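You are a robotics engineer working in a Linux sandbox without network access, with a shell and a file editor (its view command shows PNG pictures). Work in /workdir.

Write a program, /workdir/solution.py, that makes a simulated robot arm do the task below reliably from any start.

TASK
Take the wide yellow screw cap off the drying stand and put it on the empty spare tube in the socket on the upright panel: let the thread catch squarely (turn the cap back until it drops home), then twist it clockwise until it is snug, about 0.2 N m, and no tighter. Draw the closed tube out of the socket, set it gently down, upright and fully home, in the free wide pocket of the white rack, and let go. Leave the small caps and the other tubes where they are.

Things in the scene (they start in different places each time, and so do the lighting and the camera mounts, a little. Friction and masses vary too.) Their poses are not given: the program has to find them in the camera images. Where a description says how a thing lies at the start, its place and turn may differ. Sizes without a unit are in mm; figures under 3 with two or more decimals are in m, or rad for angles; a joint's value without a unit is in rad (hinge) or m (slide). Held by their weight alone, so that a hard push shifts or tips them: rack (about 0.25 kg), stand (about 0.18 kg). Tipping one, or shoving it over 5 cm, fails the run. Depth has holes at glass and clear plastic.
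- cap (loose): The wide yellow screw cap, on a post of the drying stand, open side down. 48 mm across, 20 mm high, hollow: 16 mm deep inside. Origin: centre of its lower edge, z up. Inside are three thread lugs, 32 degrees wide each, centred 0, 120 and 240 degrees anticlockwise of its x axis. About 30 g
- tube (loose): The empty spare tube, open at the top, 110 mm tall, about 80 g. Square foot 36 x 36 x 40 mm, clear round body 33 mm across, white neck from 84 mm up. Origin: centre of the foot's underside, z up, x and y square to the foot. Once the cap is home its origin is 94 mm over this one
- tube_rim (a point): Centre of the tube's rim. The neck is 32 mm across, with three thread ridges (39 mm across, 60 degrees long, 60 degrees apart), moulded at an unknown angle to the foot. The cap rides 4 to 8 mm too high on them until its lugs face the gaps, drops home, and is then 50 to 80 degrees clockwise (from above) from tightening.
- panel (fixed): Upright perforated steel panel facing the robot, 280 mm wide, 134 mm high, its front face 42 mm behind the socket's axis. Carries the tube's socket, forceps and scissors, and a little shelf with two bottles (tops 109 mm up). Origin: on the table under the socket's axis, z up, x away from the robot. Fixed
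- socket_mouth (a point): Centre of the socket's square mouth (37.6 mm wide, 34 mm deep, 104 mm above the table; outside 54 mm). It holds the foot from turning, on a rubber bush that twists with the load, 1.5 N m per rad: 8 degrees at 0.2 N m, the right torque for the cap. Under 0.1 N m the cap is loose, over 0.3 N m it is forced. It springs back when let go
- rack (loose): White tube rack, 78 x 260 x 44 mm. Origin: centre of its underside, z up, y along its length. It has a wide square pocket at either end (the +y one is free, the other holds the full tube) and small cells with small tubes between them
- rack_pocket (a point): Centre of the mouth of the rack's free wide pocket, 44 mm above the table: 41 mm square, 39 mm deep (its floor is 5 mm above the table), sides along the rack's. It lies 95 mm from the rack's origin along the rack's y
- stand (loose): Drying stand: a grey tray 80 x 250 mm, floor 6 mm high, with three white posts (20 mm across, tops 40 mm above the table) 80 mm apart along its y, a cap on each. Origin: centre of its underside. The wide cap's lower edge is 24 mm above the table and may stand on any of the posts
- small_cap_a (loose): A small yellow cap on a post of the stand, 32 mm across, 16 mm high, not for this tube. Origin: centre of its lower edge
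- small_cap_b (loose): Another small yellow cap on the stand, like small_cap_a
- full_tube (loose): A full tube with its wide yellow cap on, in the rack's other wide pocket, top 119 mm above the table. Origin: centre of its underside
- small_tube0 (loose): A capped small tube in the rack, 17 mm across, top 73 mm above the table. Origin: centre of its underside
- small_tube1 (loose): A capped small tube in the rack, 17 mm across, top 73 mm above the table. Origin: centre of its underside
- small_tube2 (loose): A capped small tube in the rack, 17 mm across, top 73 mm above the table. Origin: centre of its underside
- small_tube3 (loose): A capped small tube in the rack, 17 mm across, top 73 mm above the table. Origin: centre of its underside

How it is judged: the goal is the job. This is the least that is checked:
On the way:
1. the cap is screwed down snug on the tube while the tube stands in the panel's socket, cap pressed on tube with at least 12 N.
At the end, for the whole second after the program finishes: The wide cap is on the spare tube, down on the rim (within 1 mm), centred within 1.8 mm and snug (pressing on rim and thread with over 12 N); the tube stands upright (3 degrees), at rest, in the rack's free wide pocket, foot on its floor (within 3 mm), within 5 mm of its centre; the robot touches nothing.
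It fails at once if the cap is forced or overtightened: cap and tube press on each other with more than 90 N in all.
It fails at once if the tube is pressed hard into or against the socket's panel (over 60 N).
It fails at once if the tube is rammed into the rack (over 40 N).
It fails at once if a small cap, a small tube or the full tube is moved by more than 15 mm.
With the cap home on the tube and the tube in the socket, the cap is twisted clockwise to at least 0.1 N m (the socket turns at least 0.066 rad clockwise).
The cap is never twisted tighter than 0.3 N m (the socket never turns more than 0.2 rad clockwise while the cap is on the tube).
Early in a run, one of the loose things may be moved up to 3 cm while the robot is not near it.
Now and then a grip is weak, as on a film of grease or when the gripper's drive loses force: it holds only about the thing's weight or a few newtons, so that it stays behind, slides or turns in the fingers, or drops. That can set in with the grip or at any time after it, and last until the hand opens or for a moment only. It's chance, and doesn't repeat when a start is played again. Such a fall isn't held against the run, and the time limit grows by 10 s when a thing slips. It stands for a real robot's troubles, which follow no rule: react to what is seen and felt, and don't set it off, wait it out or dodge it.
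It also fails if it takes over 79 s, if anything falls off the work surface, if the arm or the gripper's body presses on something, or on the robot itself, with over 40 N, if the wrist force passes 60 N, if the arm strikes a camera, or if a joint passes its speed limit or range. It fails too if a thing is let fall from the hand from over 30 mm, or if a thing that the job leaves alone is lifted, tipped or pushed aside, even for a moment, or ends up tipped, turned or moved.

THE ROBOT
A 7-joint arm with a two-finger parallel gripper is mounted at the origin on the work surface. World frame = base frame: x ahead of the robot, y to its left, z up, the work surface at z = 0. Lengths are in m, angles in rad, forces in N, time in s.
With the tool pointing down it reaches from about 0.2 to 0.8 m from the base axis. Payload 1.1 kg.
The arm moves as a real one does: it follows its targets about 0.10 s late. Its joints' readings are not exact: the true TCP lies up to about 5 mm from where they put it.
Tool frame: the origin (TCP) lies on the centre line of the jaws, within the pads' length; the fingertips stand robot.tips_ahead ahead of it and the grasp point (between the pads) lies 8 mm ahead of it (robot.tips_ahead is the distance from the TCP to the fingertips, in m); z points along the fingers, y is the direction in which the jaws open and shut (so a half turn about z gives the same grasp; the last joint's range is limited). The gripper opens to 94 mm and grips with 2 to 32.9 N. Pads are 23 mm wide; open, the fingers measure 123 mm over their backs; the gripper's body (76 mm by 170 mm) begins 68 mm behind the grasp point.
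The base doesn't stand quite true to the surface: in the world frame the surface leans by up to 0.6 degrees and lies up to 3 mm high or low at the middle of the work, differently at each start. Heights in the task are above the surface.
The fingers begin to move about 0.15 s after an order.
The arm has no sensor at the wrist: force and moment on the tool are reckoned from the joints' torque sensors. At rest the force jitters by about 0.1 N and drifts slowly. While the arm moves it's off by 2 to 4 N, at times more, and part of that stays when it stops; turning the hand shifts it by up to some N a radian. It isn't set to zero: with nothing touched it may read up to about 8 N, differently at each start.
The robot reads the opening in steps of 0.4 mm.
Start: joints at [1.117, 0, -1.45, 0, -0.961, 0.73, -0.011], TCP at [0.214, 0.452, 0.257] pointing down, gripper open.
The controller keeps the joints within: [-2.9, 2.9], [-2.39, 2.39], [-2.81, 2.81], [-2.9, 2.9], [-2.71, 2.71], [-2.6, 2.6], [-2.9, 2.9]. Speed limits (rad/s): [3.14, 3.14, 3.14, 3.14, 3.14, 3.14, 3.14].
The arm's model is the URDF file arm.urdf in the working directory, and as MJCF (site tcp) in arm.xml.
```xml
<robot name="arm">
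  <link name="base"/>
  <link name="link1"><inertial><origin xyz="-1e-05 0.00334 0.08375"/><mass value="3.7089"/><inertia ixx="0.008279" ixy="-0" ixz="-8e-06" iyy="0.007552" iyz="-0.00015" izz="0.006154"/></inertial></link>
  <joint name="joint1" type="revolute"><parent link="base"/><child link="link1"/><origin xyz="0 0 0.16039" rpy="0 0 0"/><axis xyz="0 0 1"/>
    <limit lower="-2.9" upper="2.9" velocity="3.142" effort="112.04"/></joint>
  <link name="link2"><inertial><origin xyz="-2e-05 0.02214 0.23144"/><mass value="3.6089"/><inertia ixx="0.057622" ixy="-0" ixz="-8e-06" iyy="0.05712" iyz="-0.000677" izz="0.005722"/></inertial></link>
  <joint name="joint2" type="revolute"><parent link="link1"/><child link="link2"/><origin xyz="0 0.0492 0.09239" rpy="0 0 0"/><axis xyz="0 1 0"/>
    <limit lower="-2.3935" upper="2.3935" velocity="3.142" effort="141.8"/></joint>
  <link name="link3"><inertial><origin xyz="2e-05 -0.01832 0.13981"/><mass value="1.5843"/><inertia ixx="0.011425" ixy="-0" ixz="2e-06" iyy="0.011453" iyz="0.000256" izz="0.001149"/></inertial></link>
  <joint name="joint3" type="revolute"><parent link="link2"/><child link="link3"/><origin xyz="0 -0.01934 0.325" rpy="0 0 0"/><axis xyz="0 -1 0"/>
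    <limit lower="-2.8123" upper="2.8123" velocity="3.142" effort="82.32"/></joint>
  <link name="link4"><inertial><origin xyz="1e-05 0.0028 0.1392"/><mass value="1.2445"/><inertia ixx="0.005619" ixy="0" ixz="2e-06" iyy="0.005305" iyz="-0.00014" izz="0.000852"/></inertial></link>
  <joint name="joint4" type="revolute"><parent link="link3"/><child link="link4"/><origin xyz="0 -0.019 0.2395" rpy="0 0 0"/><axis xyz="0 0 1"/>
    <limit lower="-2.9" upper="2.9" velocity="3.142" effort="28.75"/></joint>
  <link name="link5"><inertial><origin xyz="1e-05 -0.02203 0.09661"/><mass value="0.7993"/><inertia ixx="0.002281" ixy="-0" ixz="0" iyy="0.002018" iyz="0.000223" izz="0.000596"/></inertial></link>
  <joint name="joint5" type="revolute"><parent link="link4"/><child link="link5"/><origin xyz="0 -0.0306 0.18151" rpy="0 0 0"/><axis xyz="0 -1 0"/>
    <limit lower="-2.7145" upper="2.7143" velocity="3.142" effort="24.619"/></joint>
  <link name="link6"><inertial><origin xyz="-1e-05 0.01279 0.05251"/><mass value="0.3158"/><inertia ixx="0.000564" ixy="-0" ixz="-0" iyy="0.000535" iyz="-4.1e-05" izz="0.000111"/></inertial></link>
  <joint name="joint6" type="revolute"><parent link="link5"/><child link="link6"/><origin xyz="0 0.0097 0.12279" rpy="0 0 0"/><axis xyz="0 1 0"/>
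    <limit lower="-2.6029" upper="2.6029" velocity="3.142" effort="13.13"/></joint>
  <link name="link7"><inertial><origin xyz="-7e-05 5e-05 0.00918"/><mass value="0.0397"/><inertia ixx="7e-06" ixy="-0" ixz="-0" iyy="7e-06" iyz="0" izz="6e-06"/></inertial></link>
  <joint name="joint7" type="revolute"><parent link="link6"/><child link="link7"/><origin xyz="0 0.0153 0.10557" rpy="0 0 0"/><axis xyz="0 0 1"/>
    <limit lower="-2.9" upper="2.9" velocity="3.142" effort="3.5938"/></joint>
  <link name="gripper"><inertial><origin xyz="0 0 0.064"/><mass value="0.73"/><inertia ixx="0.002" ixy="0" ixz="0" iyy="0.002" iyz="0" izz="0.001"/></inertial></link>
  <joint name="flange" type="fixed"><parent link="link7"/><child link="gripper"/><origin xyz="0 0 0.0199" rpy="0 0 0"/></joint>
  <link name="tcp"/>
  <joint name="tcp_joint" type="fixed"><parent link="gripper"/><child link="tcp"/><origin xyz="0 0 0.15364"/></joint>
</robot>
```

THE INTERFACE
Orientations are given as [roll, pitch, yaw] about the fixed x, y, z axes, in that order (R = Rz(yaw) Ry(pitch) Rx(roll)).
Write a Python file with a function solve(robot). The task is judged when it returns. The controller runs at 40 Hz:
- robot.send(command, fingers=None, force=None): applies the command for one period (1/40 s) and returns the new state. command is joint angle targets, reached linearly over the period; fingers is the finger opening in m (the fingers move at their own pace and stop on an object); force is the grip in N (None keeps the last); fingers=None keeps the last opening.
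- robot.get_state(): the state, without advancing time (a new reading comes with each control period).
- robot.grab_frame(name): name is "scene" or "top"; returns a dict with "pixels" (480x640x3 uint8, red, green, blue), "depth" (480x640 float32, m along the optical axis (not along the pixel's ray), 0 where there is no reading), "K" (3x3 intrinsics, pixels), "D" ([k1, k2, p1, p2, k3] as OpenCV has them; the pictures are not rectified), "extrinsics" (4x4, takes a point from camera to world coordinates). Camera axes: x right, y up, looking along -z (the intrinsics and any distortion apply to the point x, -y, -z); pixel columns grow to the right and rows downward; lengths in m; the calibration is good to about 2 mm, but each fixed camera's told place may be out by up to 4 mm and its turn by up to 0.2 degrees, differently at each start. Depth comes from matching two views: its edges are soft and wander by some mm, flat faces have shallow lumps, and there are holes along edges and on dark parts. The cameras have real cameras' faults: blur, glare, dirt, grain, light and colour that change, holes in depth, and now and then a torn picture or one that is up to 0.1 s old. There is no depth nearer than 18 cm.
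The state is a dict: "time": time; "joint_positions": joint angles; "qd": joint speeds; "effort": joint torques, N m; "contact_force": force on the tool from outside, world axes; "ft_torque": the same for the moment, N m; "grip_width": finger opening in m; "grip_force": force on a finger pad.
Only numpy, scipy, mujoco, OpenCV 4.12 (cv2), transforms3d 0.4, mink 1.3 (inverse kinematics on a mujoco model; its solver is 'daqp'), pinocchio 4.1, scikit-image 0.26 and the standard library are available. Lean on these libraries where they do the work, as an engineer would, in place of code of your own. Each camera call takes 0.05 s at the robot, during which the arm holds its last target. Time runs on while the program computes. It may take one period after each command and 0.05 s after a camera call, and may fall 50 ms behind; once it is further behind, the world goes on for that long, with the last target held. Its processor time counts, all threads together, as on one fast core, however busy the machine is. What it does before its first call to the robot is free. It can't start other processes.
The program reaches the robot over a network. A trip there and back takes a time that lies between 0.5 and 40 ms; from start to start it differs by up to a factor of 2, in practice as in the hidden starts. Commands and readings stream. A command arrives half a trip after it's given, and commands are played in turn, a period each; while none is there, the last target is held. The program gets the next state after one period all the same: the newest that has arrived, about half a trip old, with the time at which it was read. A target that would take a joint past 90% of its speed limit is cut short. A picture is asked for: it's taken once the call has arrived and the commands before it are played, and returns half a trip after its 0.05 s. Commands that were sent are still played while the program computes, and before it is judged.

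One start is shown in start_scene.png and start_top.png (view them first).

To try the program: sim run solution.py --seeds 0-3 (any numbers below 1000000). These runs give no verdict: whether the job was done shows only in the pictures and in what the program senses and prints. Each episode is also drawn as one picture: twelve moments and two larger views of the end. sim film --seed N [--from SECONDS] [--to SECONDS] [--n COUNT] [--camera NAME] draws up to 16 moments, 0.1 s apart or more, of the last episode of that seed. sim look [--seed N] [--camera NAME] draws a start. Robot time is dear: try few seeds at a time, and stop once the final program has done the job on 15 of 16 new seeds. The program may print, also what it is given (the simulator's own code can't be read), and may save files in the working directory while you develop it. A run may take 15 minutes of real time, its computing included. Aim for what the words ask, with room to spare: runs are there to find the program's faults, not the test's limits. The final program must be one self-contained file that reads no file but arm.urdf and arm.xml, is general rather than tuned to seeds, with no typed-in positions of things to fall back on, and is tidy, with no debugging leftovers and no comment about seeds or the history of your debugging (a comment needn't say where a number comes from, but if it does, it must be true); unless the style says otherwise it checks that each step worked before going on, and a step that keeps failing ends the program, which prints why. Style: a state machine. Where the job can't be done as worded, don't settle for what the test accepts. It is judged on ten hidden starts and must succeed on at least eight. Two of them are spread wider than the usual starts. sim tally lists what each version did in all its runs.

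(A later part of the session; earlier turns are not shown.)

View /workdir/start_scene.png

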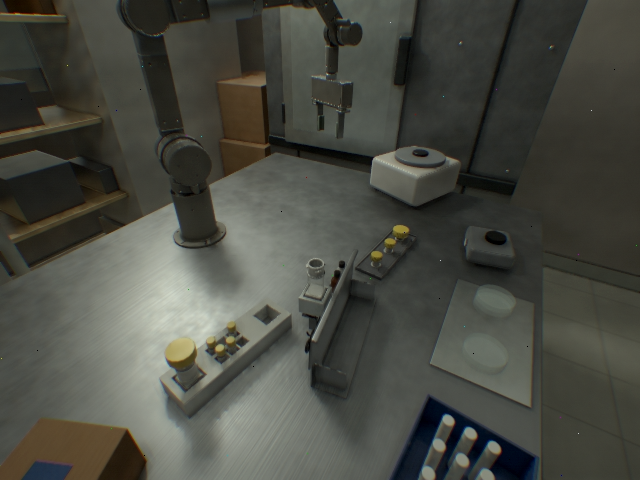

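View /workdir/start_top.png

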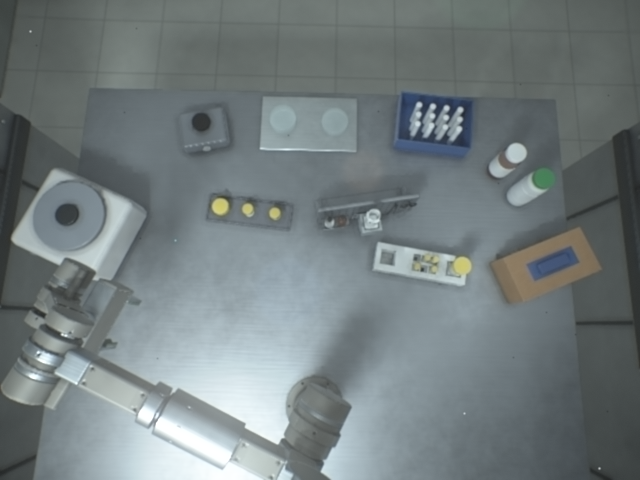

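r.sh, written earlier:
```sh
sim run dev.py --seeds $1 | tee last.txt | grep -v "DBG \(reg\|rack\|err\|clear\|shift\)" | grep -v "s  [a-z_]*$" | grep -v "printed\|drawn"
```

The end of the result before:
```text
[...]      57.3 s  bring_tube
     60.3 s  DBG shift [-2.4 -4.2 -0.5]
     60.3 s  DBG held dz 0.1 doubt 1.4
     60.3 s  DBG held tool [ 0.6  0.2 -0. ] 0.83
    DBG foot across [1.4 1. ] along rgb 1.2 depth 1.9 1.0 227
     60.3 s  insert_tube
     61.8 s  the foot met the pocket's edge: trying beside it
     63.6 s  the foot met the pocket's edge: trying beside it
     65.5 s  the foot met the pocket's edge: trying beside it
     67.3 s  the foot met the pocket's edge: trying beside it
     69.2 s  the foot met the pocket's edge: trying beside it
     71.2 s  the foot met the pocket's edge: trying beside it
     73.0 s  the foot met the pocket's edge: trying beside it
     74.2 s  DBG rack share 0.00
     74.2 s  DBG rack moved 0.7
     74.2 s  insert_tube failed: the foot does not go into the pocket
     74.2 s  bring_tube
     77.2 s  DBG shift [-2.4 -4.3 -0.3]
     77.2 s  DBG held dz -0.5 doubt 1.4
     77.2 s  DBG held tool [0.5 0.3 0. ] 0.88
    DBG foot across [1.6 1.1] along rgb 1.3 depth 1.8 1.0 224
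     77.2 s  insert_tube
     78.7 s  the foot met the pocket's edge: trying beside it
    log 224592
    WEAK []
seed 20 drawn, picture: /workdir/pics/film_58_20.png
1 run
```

```bash
cd /workdir && cat solution.py | head -620
```

```bash
cd /workdir && cat solution.py | tail -n +621
```

```bash
cd /workdir && cat last.txt | tail -80; cat r.sh dev.py drop.py ed.py; ls pics | tail
```

```text
"""Screw the wide yellow cap onto the spare tube, then stand the tube in the rack.

The top camera finds the things and the scene camera is the frame they are measured in: before each
fine move it also measures the gripper's housing, which cancels the errors of the arm and of the
camera mounts. Contacts and the cap's torque are felt. The job is a state machine (class Job).
"""
from collections import Counter, deque

import cv2
import mink
import mujoco
import numpy as np
from scipy import ndimage, optimize

PERIOD = 1 / 40

# The things. Lengths in m, heights over the table.
CAP_R, CAP_H, CAP_ON_STAND_H = 0.024, 0.020, 0.044
SMALL_CAP_R, SMALL_CAP_H = 0.016, 0.016
RIM_H, RIM_MID_R, CAP_HOME_H = 0.180, 0.0143, 0.184
CLOSED_TUBE_H, FOOT_HALF, FOOT_H = 0.114, 0.018, 0.040
SOCKET_H, SOCKET_HALF, SOCKET_STIFFNESS = 0.104, 0.027, 1.5
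PANEL_H, PANEL_BEHIND = 0.134, 0.045
RACK_H, RACK_HALF = 0.044, (0.039, 0.130)
POCKET_HALF, POCKET_Y, POCKET_FLOOR_H = 0.0205, 0.095, 0.005
TUBE_IN_RACK_H = POCKET_FLOOR_H + CLOSED_TUBE_H

# The hand, in the tool frame.
HOUSING_HALF, HOUSING_Z = (0.0210, 0.0838), (-0.1536, -0.082)
WRIST_LIMIT = 2.8
OPENING, GRIP_FORCE, PIVOT_FORCE = 0.074, 30.0, 2.5
GRASP_AHEAD = 0.008

SNUG_TORQUE = 0.2
SNUG_TWIST = SNUG_TORQUE / SOCKET_STIFFNESS
SOCKET_SHARE = 0.65  # of the hand's turn, once the thread bites; the thread takes up the rest
STIR_TWIST, BITE_TWIST = np.radians(1.5), np.radians(2.5)  # the socket may be loaded; it surely is
PRESS_DEPTH = 0.0013  # makes about 7 N
TRAVEL_H = 0.235


class StepFailed(Exception):
    """A step did not work; `state` is where to go on from, or None if nothing can be done."""

    def __init__(self, why, state=None):
        super().__init__(why)
        self.state = state


class GripLost(Exception):
    """The fingers have closed on nothing while they should be holding the cap."""


def rot2(angle):
    return np.array([[np.cos(angle), -np.sin(angle)], [np.sin(angle), np.cos(angle)]])


def bearing(xy):
    return np.arctan2(xy[1], xy[0])


# ---------------------------------------------------------------- cameras

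def sample(image, uv):
    """Bilinear samples of an image at the pixel positions uv (rows x columns x 2)."""
    uv = uv.astype(np.float32)
    return cv2.remap(image, uv[..., 0], uv[..., 1], cv2.INTER_LINEAR, borderMode=cv2.BORDER_REPLICATE)


class Camera:
    """A fixed camera, and the table plane as that camera sees it."""

    def __init__(self, frame):
        self.K, self.D = np.asarray(frame["K"], float), np.asarray(frame["D"], float)
        pose = np.asarray(frame["extrinsics"], float)
        self.R, self.origin = pose[:3, :3] * [1, -1, -1], pose[:3, 3]
        size = frame["depth"].shape[::-1]
        x, y = cv2.initInverseRectificationMap(self.K, self.D, np.eye(3), np.eye(3), size, cv2.CV_32FC1)
        self.rays = (np.dstack([x, y, np.ones_like(x)]) @ self.R.T).astype(np.float32)
        self.table = None

    def project(self, points):
        """As cv2.projectPoints, without the Jacobians that make it slow on large grids."""
        local = (np.asarray(points, float) - self.origin) @ self.R
        xy = local[..., :2] / local[..., 2:]
        r2 = (xy ** 2).sum(-1, keepdims=True)
        k1, k2, p1, p2, k3 = self.D
        xy = xy * (1 + r2 * (k1 + r2 * (k2 + r2 * k3)) + 2 * (xy @ [p2, p1])[..., None]) + r2 * [p2, p1]
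        return xy * np.diag(self.K)[:2] + self.K[:2, 2]

    def at_height(self, xy, height):
        """The point that lies a given height over the table at xy."""
        xy = np.asarray(xy, float)
        z = xy @ self.table[:2] + self.table[2] + height
        return np.concatenate([xy, z[..., None]], -1)

    def sight(self, xy):
        """The level unit vector from xy towards the camera."""
        return (self.origin[:2] - xy) / np.linalg.norm(self.origin[:2] - xy)

    def fit_table(self, points):
        design = np.c_[points[:, :2], np.ones(len(points))]
        keep = abs(points[:, 2]) < 0.02
        for tolerance in (0.008, 0.005, 0.004, 0.004):
            self.table = np.linalg.lstsq(design[keep], points[keep, 2], rcond=None)[0]
            keep = abs(design @ self.table - points[:, 2]) < tolerance


class View:
    """A few frames of one camera, merged into colour, 3D points and height over the table."""

    def __init__(self, camera, frames):
        self.camera = camera
        pixels = np.array([f["pixels"] for f in frames])
        self.rgb = (pixels.sum(0, dtype=np.float32) - pixels.max(0) - pixels.min(0)) / (len(frames) - 2)
        depths = np.array([f["depth"] for f in frames], np.float32)
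        count = (depths > 0).sum(0, dtype=np.float32)
        self.valid = count > len(frames) / 2
        self.depth = np.where(self.valid, depths.sum(0) / np.maximum(count, 1), 0)
        self.points = camera.rays * self.depth[..., None] + camera.origin.astype(np.float32)
        x, y, z = self.points.transpose(2, 0, 1)
        self.bench = self.valid & (x > 0.12) & (x < 0.8) & (abs(y) < 0.7)
        if camera.table is None:
            camera.fit_table(self.points[self.bench & (x < 0.7)][::7].astype(float))
        slope_x, slope_y, level = camera.table.astype(np.float32)
        self.height = np.where(self.valid, z - slope_x * x - slope_y * y - level, np.float32(np.nan))
        grey = np.median(self.rgb[::8, ::8][(self.bench & (abs(self.height) < 0.005))[::8, ::8]], 0)
        r, g, b = (self.rgb * (grey.mean() / grey)).transpose(2, 0, 1)
        self.chroma = (r + g) / 2 - b
        self.yellow = self.bench & (np.minimum(r, g) - b > 0.15 * (np.maximum(r, g) + 10))

    def unhidden(self, points):
        """Which of the points are in the picture with nothing in front of them."""
        uv = self.camera.project(points)
        inside = ((uv > 4) & (uv < np.array(self.depth.shape[::-1]) - 5)).all(-1)
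        nearest = cv2.erode(np.where(self.valid, self.depth, np.float32(9)), np.ones((3, 3)))
        return inside & (sample(nearest, uv[None])[0] > (points - self.camera.origin) @ self.camera.R[:, 2] - 0.025)


# ---------------------------------------------------------------- measuring things

def circle_outline(radius, height):
    """An outline's rows are x, y, height and the x, y of the edge's normal."""
    angle = np.linspace(0, 2 * np.pi, 48, endpoint=False)
    normal = np.c_[np.cos(angle), np.sin(angle)]
    return np.c_[radius * normal, np.full(len(angle), height), normal]


def box_outline(half_x, half_y, height, step):
    xs, ys = (np.linspace(step - half, half - step, int(2 * half / step)) for half in (half_x, half_y))
    return np.array([(side * half_x, y, height, side, 0) for side in (-1, 1) for y in ys]
                    + [(x, side * half_y, height, 0, side) for side in (-1, 1) for x in xs])


RACK_OUTLINE = np.vstack([box_outline(*RACK_HALF, RACK_H, 0.005),
                          box_outline(POCKET_HALF, POCKET_HALF, RACK_H, 0.003) + [0, POCKET_Y, 0, 0, 0]])


def grid_search(score, width):
    """The best offset within +-width by a coarse-to-fine search; score takes rows of offsets."""
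    best, width = np.zeros(len(width)), np.array(width)
    for _ in range(3):
        axes = [np.linspace(-w, w, 11 if w else 1) for w in width]
        trials = best + np.stack(np.meshgrid(*axes), -1).reshape(-1, len(width))
        best, width = trials[score(trials).argmax()], width / 4
    return best


def fit_outline(view, image, outline, pose, reach, turn=0.0, falling=False):
    """Shift and turn an outline from pose (x, y, yaw) onto the edges of an image.

    With `falling`, only edges where the image falls outwards count.
    Returns the pose and the share of the outline that is in view.
    """
    camera, R = view.camera, rot2(pose[2])
    lever, normal = outline[:, :2] @ R.T, outline[:, 3:] @ R.T
    points = camera.at_height(pose[:2] + lever, outline[:, 2])
    seen = view.unhidden(points)
    if seen.sum() < 8:
        return pose, 0.0
    lever, normal, points = lever[seen], normal[seen], points[seen]
    uv = camera.project(points)
    jacobian = np.stack([camera.project(points + d) - uv for d in 1e-4 * np.eye(3)[:2]], -1) / 1e-4
    across = np.linalg.solve(jacobian.transpose(0, 2, 1), normal[..., None])[..., 0]
    across /= np.linalg.norm(across, axis=1, keepdims=True)
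    per_shift = np.einsum("ni,nij->nj", across, jacobian)
    pixels_per_move = np.c_[per_shift, per_shift[:, 1] * lever[:, 0] - per_shift[:, 0] * lever[:, 1]]

    step, width = 0.125, [reach, reach, turn]
    span = np.ceil((abs(pixels_per_move) @ width).max()) + 2
    offsets = np.arange(-span, span + step / 2, step)
    profile = sample(image, uv[:, None] + offsets[:, None] * across[:, None]).reshape(len(uv), len(offsets), -1)
    slope = ndimage.gaussian_filter1d(profile, 0.5 / step, axis=1, order=1, mode="nearest")
    edge = np.maximum(-slope[..., 0], 0) if falling else np.linalg.norm(slope, axis=-1)
    peak = edge.max(1, keepdims=True)
    edge = edge / (peak + 0.5 * np.median(peak) + 1e-9)

    def score(moves):
        columns = (moves @ pixels_per_move.T + span) / step
        return sample(edge, np.dstack([columns, np.broadcast_to(np.arange(len(uv)), columns.shape)])).sum(1)

    return pose + grid_search(score, width), seen.mean()


def yellow_things(view):
    """The free-standing yellow blobs in the top camera's view: (xy, top height, width) of each."""
    labels, _ = ndimage.label(view.yellow & (view.height > 0.008) & (view.height < 0.2))
    things = []
    for index, box in enumerate(ndimage.find_objects(labels), 1):
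        blob = labels[box] == index
        if blob.sum() < 30:
            continue
        blob &= view.chroma[box] > 0.45 * np.percentile(view.chroma[box][blob], 90)
        top = np.percentile(view.height[box][blob], 75)
        blob &= view.height[box] > top - 0.012
        width = 2 * np.sqrt(blob.sum() / np.pi) * np.median(view.depth[box][blob]) / view.camera.K[0, 0]
        xy = view.points[box][blob][:, :2].mean(0).astype(float)
        ring = view.camera.at_height(xy + circle_outline(width / 2 + 0.012, 0)[:, :2], top)
        if (sample(view.height, view.camera.project(ring)[None]) < top - 0.01).mean() > 0.6:
            things.append((xy, float(top), float(width)))
    return things


def fit_cap(view, xy, top, radius=CAP_R, height=CAP_H, reach=0.008):
    """Centre of an upright cap whose top is at a known height, and the share of it in view."""
    silhouette = circle_outline(radius, top)
    silhouette[silhouette[:, 3:] @ view.camera.sight(xy) > 0, 2] -= height
    pose, _ = fit_outline(view, view.chroma, silhouette, np.r_[xy, 0], reach, falling=True)
    pose, seen = fit_outline(view, view.rgb, circle_outline(radius - 0.0007, top), pose, 0.003)
    return pose[:2], seen


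def cap_top_near(view, xy, top, reach):
    """Rough centre and height of a cap's top face within `reach` of where it is expected, or None."""
    level = view.yellow & (abs(view.height - top) < reach)
    points, heights, chroma = view.points[level][:, :2], view.height[level], view.chroma[level]
    near = np.linalg.norm(points - xy, axis=1) < CAP_R + min(reach, 0.02)
    if near.sum() < 30:
        return None
    near &= chroma > 0.4 * np.percentile(chroma[near], 90)  # leaves out the olive pads
    points, heights = points[near], heights[near]
    face = abs(heights - np.percentile(heights, 75)) < 0.004
    centre = points[face].mean(0)
    inner = face & (np.linalg.norm(points - centre, axis=1) < 0.016)
    return (centre.astype(float), float(np.median(heights[inner]))) if inner.sum() > 5 else None


def neck_points(view):
    return view.bench & (abs(view.height - (RIM_H - 0.008)) < 0.014)


def neck_near(view, xy):
    """The xy of the points of an open tube's neck that are seen near xy."""
    neck = view.points[neck_points(view)][:, :2]
    return neck[np.linalg.norm(neck - xy, axis=1) < 0.035]


def find_socket(view):
    """Rough socket centre and the panel's yaw: a lone neck in front of a long top edge."""
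    ridge = view.points[view.bench & (abs(view.height - (PANEL_H - 0.003)) < 0.008)][:, :2]
    necks = neck_points(view)
    labels, _ = ndimage.label(ndimage.binary_dilation(necks, iterations=2))
    best, most = None, 60
    for index, box in enumerate(ndimage.find_objects(labels), 1):
        neck = view.points[box][(labels[box] == index) & necks[box]][:, :2]
        if len(neck) < 25 or neck.std(0).max() > 0.02:
            continue
        centre = neck.mean(0).astype(float)
        near = ridge[abs(np.linalg.norm(ridge - centre, axis=1) - 0.095) < 0.055] - centre
        if len(near) < most:
            continue
        dx, dy, *through = cv2.fitLine((near * 1000).astype(np.float32), cv2.DIST_HUBER, 2, 0.01, 0.001).ravel()
        behind = np.array([dy, -dx], float)
        behind *= np.sign(behind @ through)
        support = (abs(near @ behind - PANEL_BEHIND) < 0.012).sum()
        if support > most:
            best, most = (centre, bearing(behind)), support
    return best


def fit_rim(view, xy):
    """Centre of the tube's rim near xy: a ring brighter than what lies inside and around it."""
    neck = neck_near(view, xy)
    if len(neck) < 20:
        return None
    centre, ring = neck.mean(0).astype(float), circle_outline(1, 0)[:, :2]
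    green = np.ascontiguousarray(view.rgb[..., 1])

    def score(moves):
        inside, on, outside = (
            sample(green, view.camera.project(view.camera.at_height(centre + moves[:, None] + radius * ring, RIM_H)))
            for radius in RIM_MID_R + np.array([-0.004, 0, 0.004]))
        return (np.cbrt(on - inside) + 0.5 * np.cbrt(on - outside)).sum(1)

    return centre + grid_search(score, [0.006, 0.006])


def find_rack(view):
    """Rough pose of the rack, by matching its top face to what is seen at that height, or None."""
    cell, half = 0.004, 38
    grid = np.stack(np.meshgrid(np.arange(0.05, 0.85, cell), np.arange(-0.75, 0.75, cell), indexing="ij"), -1)
    height = sample(view.height, view.camera.project(view.camera.at_height(grid, RACK_H)))
    evidence = (abs(height - RACK_H) < 0.009).astype(np.float32) - (height < RACK_H - 0.016)
    axis = np.arange(-half, half + 1) * cell
    patch = np.stack(np.meshgrid(axis, axis, indexing="ij"), -1)

    def match(yaw, area):
        local = patch @ rot2(yaw)
        outside = np.maximum((abs(local) - RACK_HALF).max(-1), POCKET_HALF - abs(local - [0, POCKET_Y]).max(-1))
        template = (np.clip(-outside / cell, -1, 1) * (outside < 0.02)).astype(np.float32)
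        _, score, _, (j, i) = cv2.minMaxLoc(cv2.matchTemplate(area, template, cv2.TM_CCORR))
        return score / abs(template).sum(), i, j, yaw

    _, i, j, yaw = max(match(yaw, evidence) for yaw in np.radians(np.arange(-90, 90, 9)))
    i, j = max(i - 6, 0), max(j - 6, 0)
    area = evidence[i:i + len(axis) + 12, j:j + len(axis) + 12]
    score, di, dj, yaw = max(match(yaw + flip + turn, area)
                             for flip in (0, np.pi) for turn in np.radians(np.arange(-7, 8)))
    return np.r_[grid[i + di + half, j + dj + half], yaw] if score > 0.45 else None


def fit_rack(view, pose, reach=0.005):
    return fit_outline(view, view.rgb, RACK_OUTLINE, pose, reach, turn=0.02)


def rack_point(pose, y):
    return pose[:2] + rot2(pose[2]) @ [0, y]


def fit_housing(view, tcp, R, shift):
    """Improve `shift`, the hand's seen place less its place by the joints, from the housing's faces.

    Along the normal of a face that is out of sight the shift stays as it was.
    """
    centre = tcp + R @ [0, 0, np.mean(HOUSING_Z)]
    half = np.r_[HOUSING_HALF, np.ptp(HOUSING_Z) / 2]
    near = view.valid & (abs(view.points[..., 2] - centre[2]) < 0.06)
    points = (view.points[near] - centre) @ R
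    points = points[abs(points).max(1) < 0.11]
    sight, shift = (view.camera.origin - centre) @ R, shift @ R
    side, facing = np.sign(sight), abs(sight) > np.linalg.norm(sight) * np.array([0.25, 0.25, 0.15])
    for band, margin in ((0.018, 0.013), (0.008, 0.008), (0.005, 0.008), (0.005, 0.008)):
        for axis in np.flatnonzero(facing):
            local = points - shift
            gap = local[:, axis] - side[axis] * half[axis]
            face = (abs(gap) < band) & np.delete(abs(local) < half - margin, axis, 1).all(1)
            face &= abs(local[:, 1]) > 0.025  # leaves out the wrist and the bracket
            if face.sum() > 10:
                shift[axis] += np.median(gap[face])
    return R @ shift


def foot_outline(sight, height):
    """The edges of an upright tube's foot that show from the direction `sight`, in the foot's frame."""
    lower = box_outline(FOOT_HALF, FOOT_HALF, height, 0.003)
    corners = sorted(FOOT_HALF * np.array([(1, 1), (1, -1), (-1, 1), (-1, -1)]), key=sight.dot)[1:]
    uprights = [(*corner, height + up, -sight[1], sight[0])
                for corner in corners for up in np.arange(0.003, FOOT_H, 0.002)]
    return np.vstack([box_outline(FOOT_HALF, FOOT_HALF, height + FOOT_H, 0.003),
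                      lower[lower[:, 3:] @ sight > 0], uprights])


def fit_foot_offset(view, xy, height, yaw):
    """How far from xy the foot of the hanging tube is, its underside being at a known height.

    Across the line of sight the colour edges tell best; along it they are weighed against the depth.
    """
    sight = view.camera.sight(xy) @ rot2(yaw)
    pose, share = fit_outline(view, view.rgb, foot_outline(sight, height), np.r_[xy, yaw], 0.005)
    sides = (view.points[abs(view.height - height - FOOT_H / 2) < FOOT_H / 2 - 0.004][:, :2] - xy) @ rot2(yaw)
    sides = sides[abs(sides).max(1) < FOOT_HALF + 0.009]
    if share < 0.6 or len(sides) < 30:
        return np.zeros(2)
    by_colour = (pose[:2] - xy) @ rot2(yaw)
    across = by_colour - sight * (by_colour @ sight)

    def gaps(along):
        rounded_half = FOOT_HALF - 0.0015  # depth shows so small a box slightly shrunk
        return ((sides - across - along * sight) * np.sign(sight)).max(1) - rounded_half

    by_depth = optimize.least_squares(gaps, [0.0], loss="cauchy", f_scale=0.0015, x_scale=0.001).x[0]
    print('DBG foot across',across*1e3,'along rgb %.1f depth %.1f'%(by_colour@sight*1e3,by_depth*1e3),share,len(sides))
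    return rot2(yaw) @ (across + sight * np.median([0, by_colour @ sight, by_depth]))


def find_lying_foot(view, cap_xy):
    """Centre of the foot of a closed tube that lies on the table with its cap at cap_xy, or None."""
    reach = CLOSED_TUBE_H - CAP_H / 2 - FOOT_H / 2
    face = np.mgrid[-3:4, -3:4].reshape(2, -1).T * 0.004 + [reach, 0]
    flanks = np.array([(reach + along, side * 0.03) for along in (-0.012, 0, 0.012) for side in (-1, 1)])
    angles = np.radians(np.arange(0, 360, 3))

    def heights(patch):
        xy = cap_xy + np.array([patch @ rot2(angle).T for angle in angles])
        return sample(view.height, view.camera.project(view.camera.at_height(xy, 2 * FOOT_HALF)))

    score = (abs(heights(face) - 2 * FOOT_HALF) < 0.006).mean(1) - (heights(flanks) > 0.028).mean(1)
    if score.max() < 0.55:
        return None
    rough = cap_xy + rot2(angles[score.argmax()]) @ [reach, 0]
    points = view.points[abs(view.height - 2 * FOOT_HALF) < 0.006][:, :2]
    return points[np.linalg.norm(points - rough, axis=1) < 0.028].mean(0).astype(float)


class SocketGauge:
    """Reads the socket's clockwise twist, which gives the torque on the cap, from the scene camera.

    Each frame gives three readings: from all the edges of the socket's top and the tube's foot, from
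    the foot's near edges alone, and from the depth of the socket's side. Shadows can mislead the first
    two and the third is noisy, so they vote. Only changes of a reading mean anything.
    """

    ANGLES = np.radians(np.arange(-10.0, 21.0))
    GAINS = np.array([1.0, 1.2, 0.9])  # the foot has play in the socket; depth rounds the socket off

    def __init__(self, view, centre, panel_yaw):
        self.camera, self.centre, self.R = view.camera, centre, rot2(panel_yaw)
        self.near = np.array([rot2(side * np.pi / 2)[:, 0] for side in range(4)]) @ self.local(self.camera.origin) > 0
        self.bands = [self.band(SOCKET_H, 23, 31, 23), self.band(SOCKET_H + 0.003, 12, 23, 15)]
        x, y = self.local(view.points).transpose(2, 0, 1)
        y = y * np.sign(self.local(self.camera.origin)[1])
        socket = (abs(view.height - SOCKET_H + 0.018) < 0.027) & (np.hypot(x, y) < 0.045)
        self.side = (ndimage.binary_erosion(socket) & (abs(view.height - SOCKET_H + 0.02) < 0.0155)
                     & (abs(y - SOCKET_HALF) < 0.005) & (abs(x) < SOCKET_HALF - 0.002))

    def local(self, points):
        return (points[..., :2] - self.centre) @ self.R

    def band(self, height, inner_mm, outer_mm, along_mm):
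        """Pixel grids along the four sides of a square, for each trial angle, and which are in view."""
        grid = np.dstack(np.mgrid[inner_mm:outer_mm + 1, -along_mm:along_mm + 1]) / 1000
        xy = np.array([[grid @ rot2(side * np.pi / 2 - angle).T for side in range(4)] for angle in self.ANGLES])
        points = self.camera.at_height(self.centre + xy @ self.R.T, height)
        sight = (self.camera.origin - points)[..., :2] / (self.camera.origin - points)[..., 2:] @ self.R
        over_panel = (xy + (PANEL_H + 0.003 - height) * sight)[..., 0] < PANEL_BEHIND - 0.007
        under_fingers = np.linalg.norm(xy + (CAP_HOME_H - 0.028 - height) * sight, axis=-1) > 0.044
        visible = (over_panel & under_fingers)[abs(self.ANGLES - 0.07) < 0.11].all(0)
        return self.camera.project(points), visible[:, 1:] & visible[:, :-1]

    def straightest(self, scores):
        best = np.clip(scores.argmax(), 1, len(scores) - 2)
        before, at, after = scores[best - 1:best + 2]
        return self.ANGLES[best] + np.radians(np.clip(0.5 * (before - after) / min(before - 2 * at + after, -1e-9), -1, 1))

    def by_edges(self, pixels):
        """The angles at which the edges run straightest along the bands."""
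        r, g, b = cv2.split(pixels)
        grey = np.clip(g, np.minimum(r, b), np.maximum(r, b))  # the median channel ignores hot pixels
        image = cv2.GaussianBlur(np.log(grey + np.float32(10)), (0, 0), 0.7)
        edges = [np.diff(sample(image, uv.reshape(len(uv), -1, 2)).reshape(uv.shape[:-1]), axis=2) * visible
                 for uv, visible in self.bands]
        scale = 2 * max(band.std() for band in edges) + 1e-6
        socket, foot = ((np.tanh(band / scale).sum(-1) ** 2).sum(-1) for band in edges)
        return self.straightest((socket + foot).sum(1)), self.straightest(foot[:, self.near].sum(1))

    def by_depth(self, depth):
        side = self.side & (depth > 0)
        x, y = self.local(self.camera.rays[side] * depth[side][:, None] + self.camera.origin).T
        keep = abs(abs(y) - SOCKET_HALF) < 0.009
        for _ in range(2):
            if keep.sum() < 15:
                return 0.0
            line = np.polyfit(x[keep], y[keep], 1)
            keep = abs(np.polyval(line, x) - y) < 0.0035
        return -np.arctan(line[0])

    def read(self, frame):
        return np.r_[self.by_edges(frame["pixels"]), self.by_depth(frame["depth"])] / self.GAINS

    @staticmethod
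    def change(reading, unloaded):
        """The twist that a reading shows against readings without load."""
        change = reading - np.median(unloaded, 0)
        return max(np.median(change), change[2] - max(np.std(unloaded, 0)[2], np.radians(1.5)))


class Registration:
    """The small similarity transform that takes the top camera's xy to the scene camera's."""

    def __init__(self, in_top, in_scene):
        a, b = np.array(in_top) @ [1, 1j], np.array(in_scene) @ [1, 1j]
        self.pivot = a.mean()

        def residuals(p):
            self.shift, self.twist = p[0] + 1j * p[1], p[2] + 1j * p[3]
            error = self.apply(a) - b
            return np.r_[error.real / 0.0008, error.imag / 0.0008, p[2:] / 0.005]

        start = np.r_[np.median((b - a).real), np.median((b - a).imag), 0, 0]
        residuals(optimize.least_squares(residuals, start, loss="soft_l1", x_scale=0.001).x)

    def apply(self, z):
        return z + self.shift + self.twist * (z - self.pivot)

    def point(self, xy):
        z = self.apply(xy @ [1, 1j])
        return np.stack([z.real, z.imag], -1)

    def pose(self, pose):
        return np.r_[self.point(pose[:2]), pose[2] + self.twist.imag]


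# ---------------------------------------------------------------- the arm

def pointing_down(yaw):
    c, s = np.cos(yaw), np.sin(yaw)
    return np.array([[c, s, 0], [s, -c, 0], [0, 0, -1.0]])


def minimum_jerk(duration):
    """The share of a smooth move that is done after each control period."""
    u = np.linspace(0, 1, round(duration / PERIOD) + 1)[1:]
    return u ** 3 * (10 - 15 * u + 6 * u * u)


def yaw_range(xy):
    """The hand's yaws, not wrapped, that the last joint allows at xy."""
    return bearing(xy) - np.pi + np.array([-WRIST_LIMIT, WRIST_LIMIT])


class Arm:
    """Cartesian moves of the hand. Positions are in the scene camera's frame: joints' TCP + `shift`."""

    def __init__(self, robot):
        model = mujoco.MjModel.from_xml_path("arm.xml")
        self.target, self.actual = mink.Configuration(model), mink.Configuration(model)
        self.task = mink.FrameTask("tcp", "site", position_cost=1.0, orientation_cost=0.5, lm_damping=1e-3)
        self.posture = mink.PostureTask(model, cost=3e-3 * np.array([0, 0, 0, 1, 1, 1, 0]))
        self.limits = [mink.ConfigurationLimit(model)]
        self.robot, self.state = robot, robot.get_state()
        joints = np.array(self.state["joint_positions"])
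        self.target.update(joints)
        self.posture.set_target(joints)
        self.shift = np.zeros(3)
        self.goal = self.position()
        self.yaw = joints[0] - joints[6] - np.pi
        self.holding = False
        self.cap_in_hand = np.zeros(3)  # centre of the held cap's top, in the tool frame
        self.felt = deque(maxlen=10)
        self.pad_forces = deque(maxlen=3)

    def pose_by_joints(self):
        self.actual.update(np.array(self.state["joint_positions"]))
        pose = self.actual.get_transform_frame_to_world("tcp", "site")
        return pose.translation().copy(), pose.rotation().as_matrix()

    def position(self):
        return self.pose_by_joints()[0] + self.shift

    def correct(self, shift):
        """Take a new calibration without moving."""
        self.goal, self.shift = self.goal + shift - self.shift, shift

    def push(self, samples=2):
        """The upward force on the hand, not zeroed."""
        return np.mean(list(self.felt)[-samples:])

    def grip_is_weak(self):
        return max(self.pad_forces) < 0.85 * GRIP_FORCE

    def step(self, move=(0, 0, 0), turn=0.0, fingers=None, force=None):
        """One control period, in which the target moves and turns by the given amounts."""
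        self.goal, self.yaw = self.goal + move, self.yaw + turn
        rotation = mink.SO3.from_matrix(pointing_down(self.yaw))
        self.task.set_target(mink.SE3.from_rotation_and_translation(rotation, self.goal - self.shift))
        for _ in range(2):
            change = mink.solve_ik(self.target, [self.task, self.posture], 1.0, "daqp", limits=self.limits)
            self.target.integrate_inplace(change, 1.0)
        self.state = self.robot.send(self.target.q, fingers, force)
        self.felt.append(self.state["contact_force"][2])
        self.pad_forces.append(self.state["grip_force"])
        if self.holding and self.state["grip_width"] < 2 * CAP_R - 0.008:
            self.holding = False
            raise GripLost

    def wait(self, seconds):
        for _ in range(round(seconds / PERIOD)):
            self.step()

    def move(self, position, yaw=None, speed=0.35):
        """A minimum-jerk move that swings round the base rather than cutting across it."""
        def polar(p, yaw):
            return np.array([np.hypot(p[0], p[1]), bearing(p), p[2], yaw])

        start, end = polar(self.goal, self.yaw), polar(position, self.yaw if yaw is None else yaw)
        _, swing, _, turn = end - start
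        duration = 0.4 + max(np.linalg.norm(position - self.goal) / speed, abs(turn - swing) / 1.3, abs(swing))
        for radius, angle, z, yaw in start + np.outer(minimum_jerk(duration), end - start):
            self.step(np.array([radius * np.cos(angle), radius * np.sin(angle), z]) - self.goal, yaw - self.yaw)

    def move_to_z(self, z, speed=0.25):
        self.move(np.r_[self.goal[:2], z], speed=speed)

    def settle(self, timeout=0.8):
        """Wait until the hand has caught up with its target."""
        self.wait(0.2)
        for _ in range(round(timeout / PERIOD)):
            if np.linalg.norm(self.position() - self.goal) < 0.0007:
                break
            self.step()

    def lower(self, z, speed, limit, zero):
        """Go down to z unless the force rises `limit` over `zero` first; says whether it did."""
        while self.position()[2] > z + 0.0005:
            if self.push() - zero > limit:
                return True
            if self.goal[2] < z - 0.004:
                break
            self.step((0, 0, -speed * PERIOD))
        return False

    def ease_down(self, position):
        """Reach a position with a slow last stretch straight down, which leaves no error from stiction."""
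        self.move(position + [0, 0, 0.005])
        for _ in range(14):
            self.step((0, 0, -0.005 / 14))
        self.wait(0.1)

    def lift_out(self, distance, speed):
        """Lift the held thing off its seat. If it sticks or the grip weakens, set it back and return False."""
```

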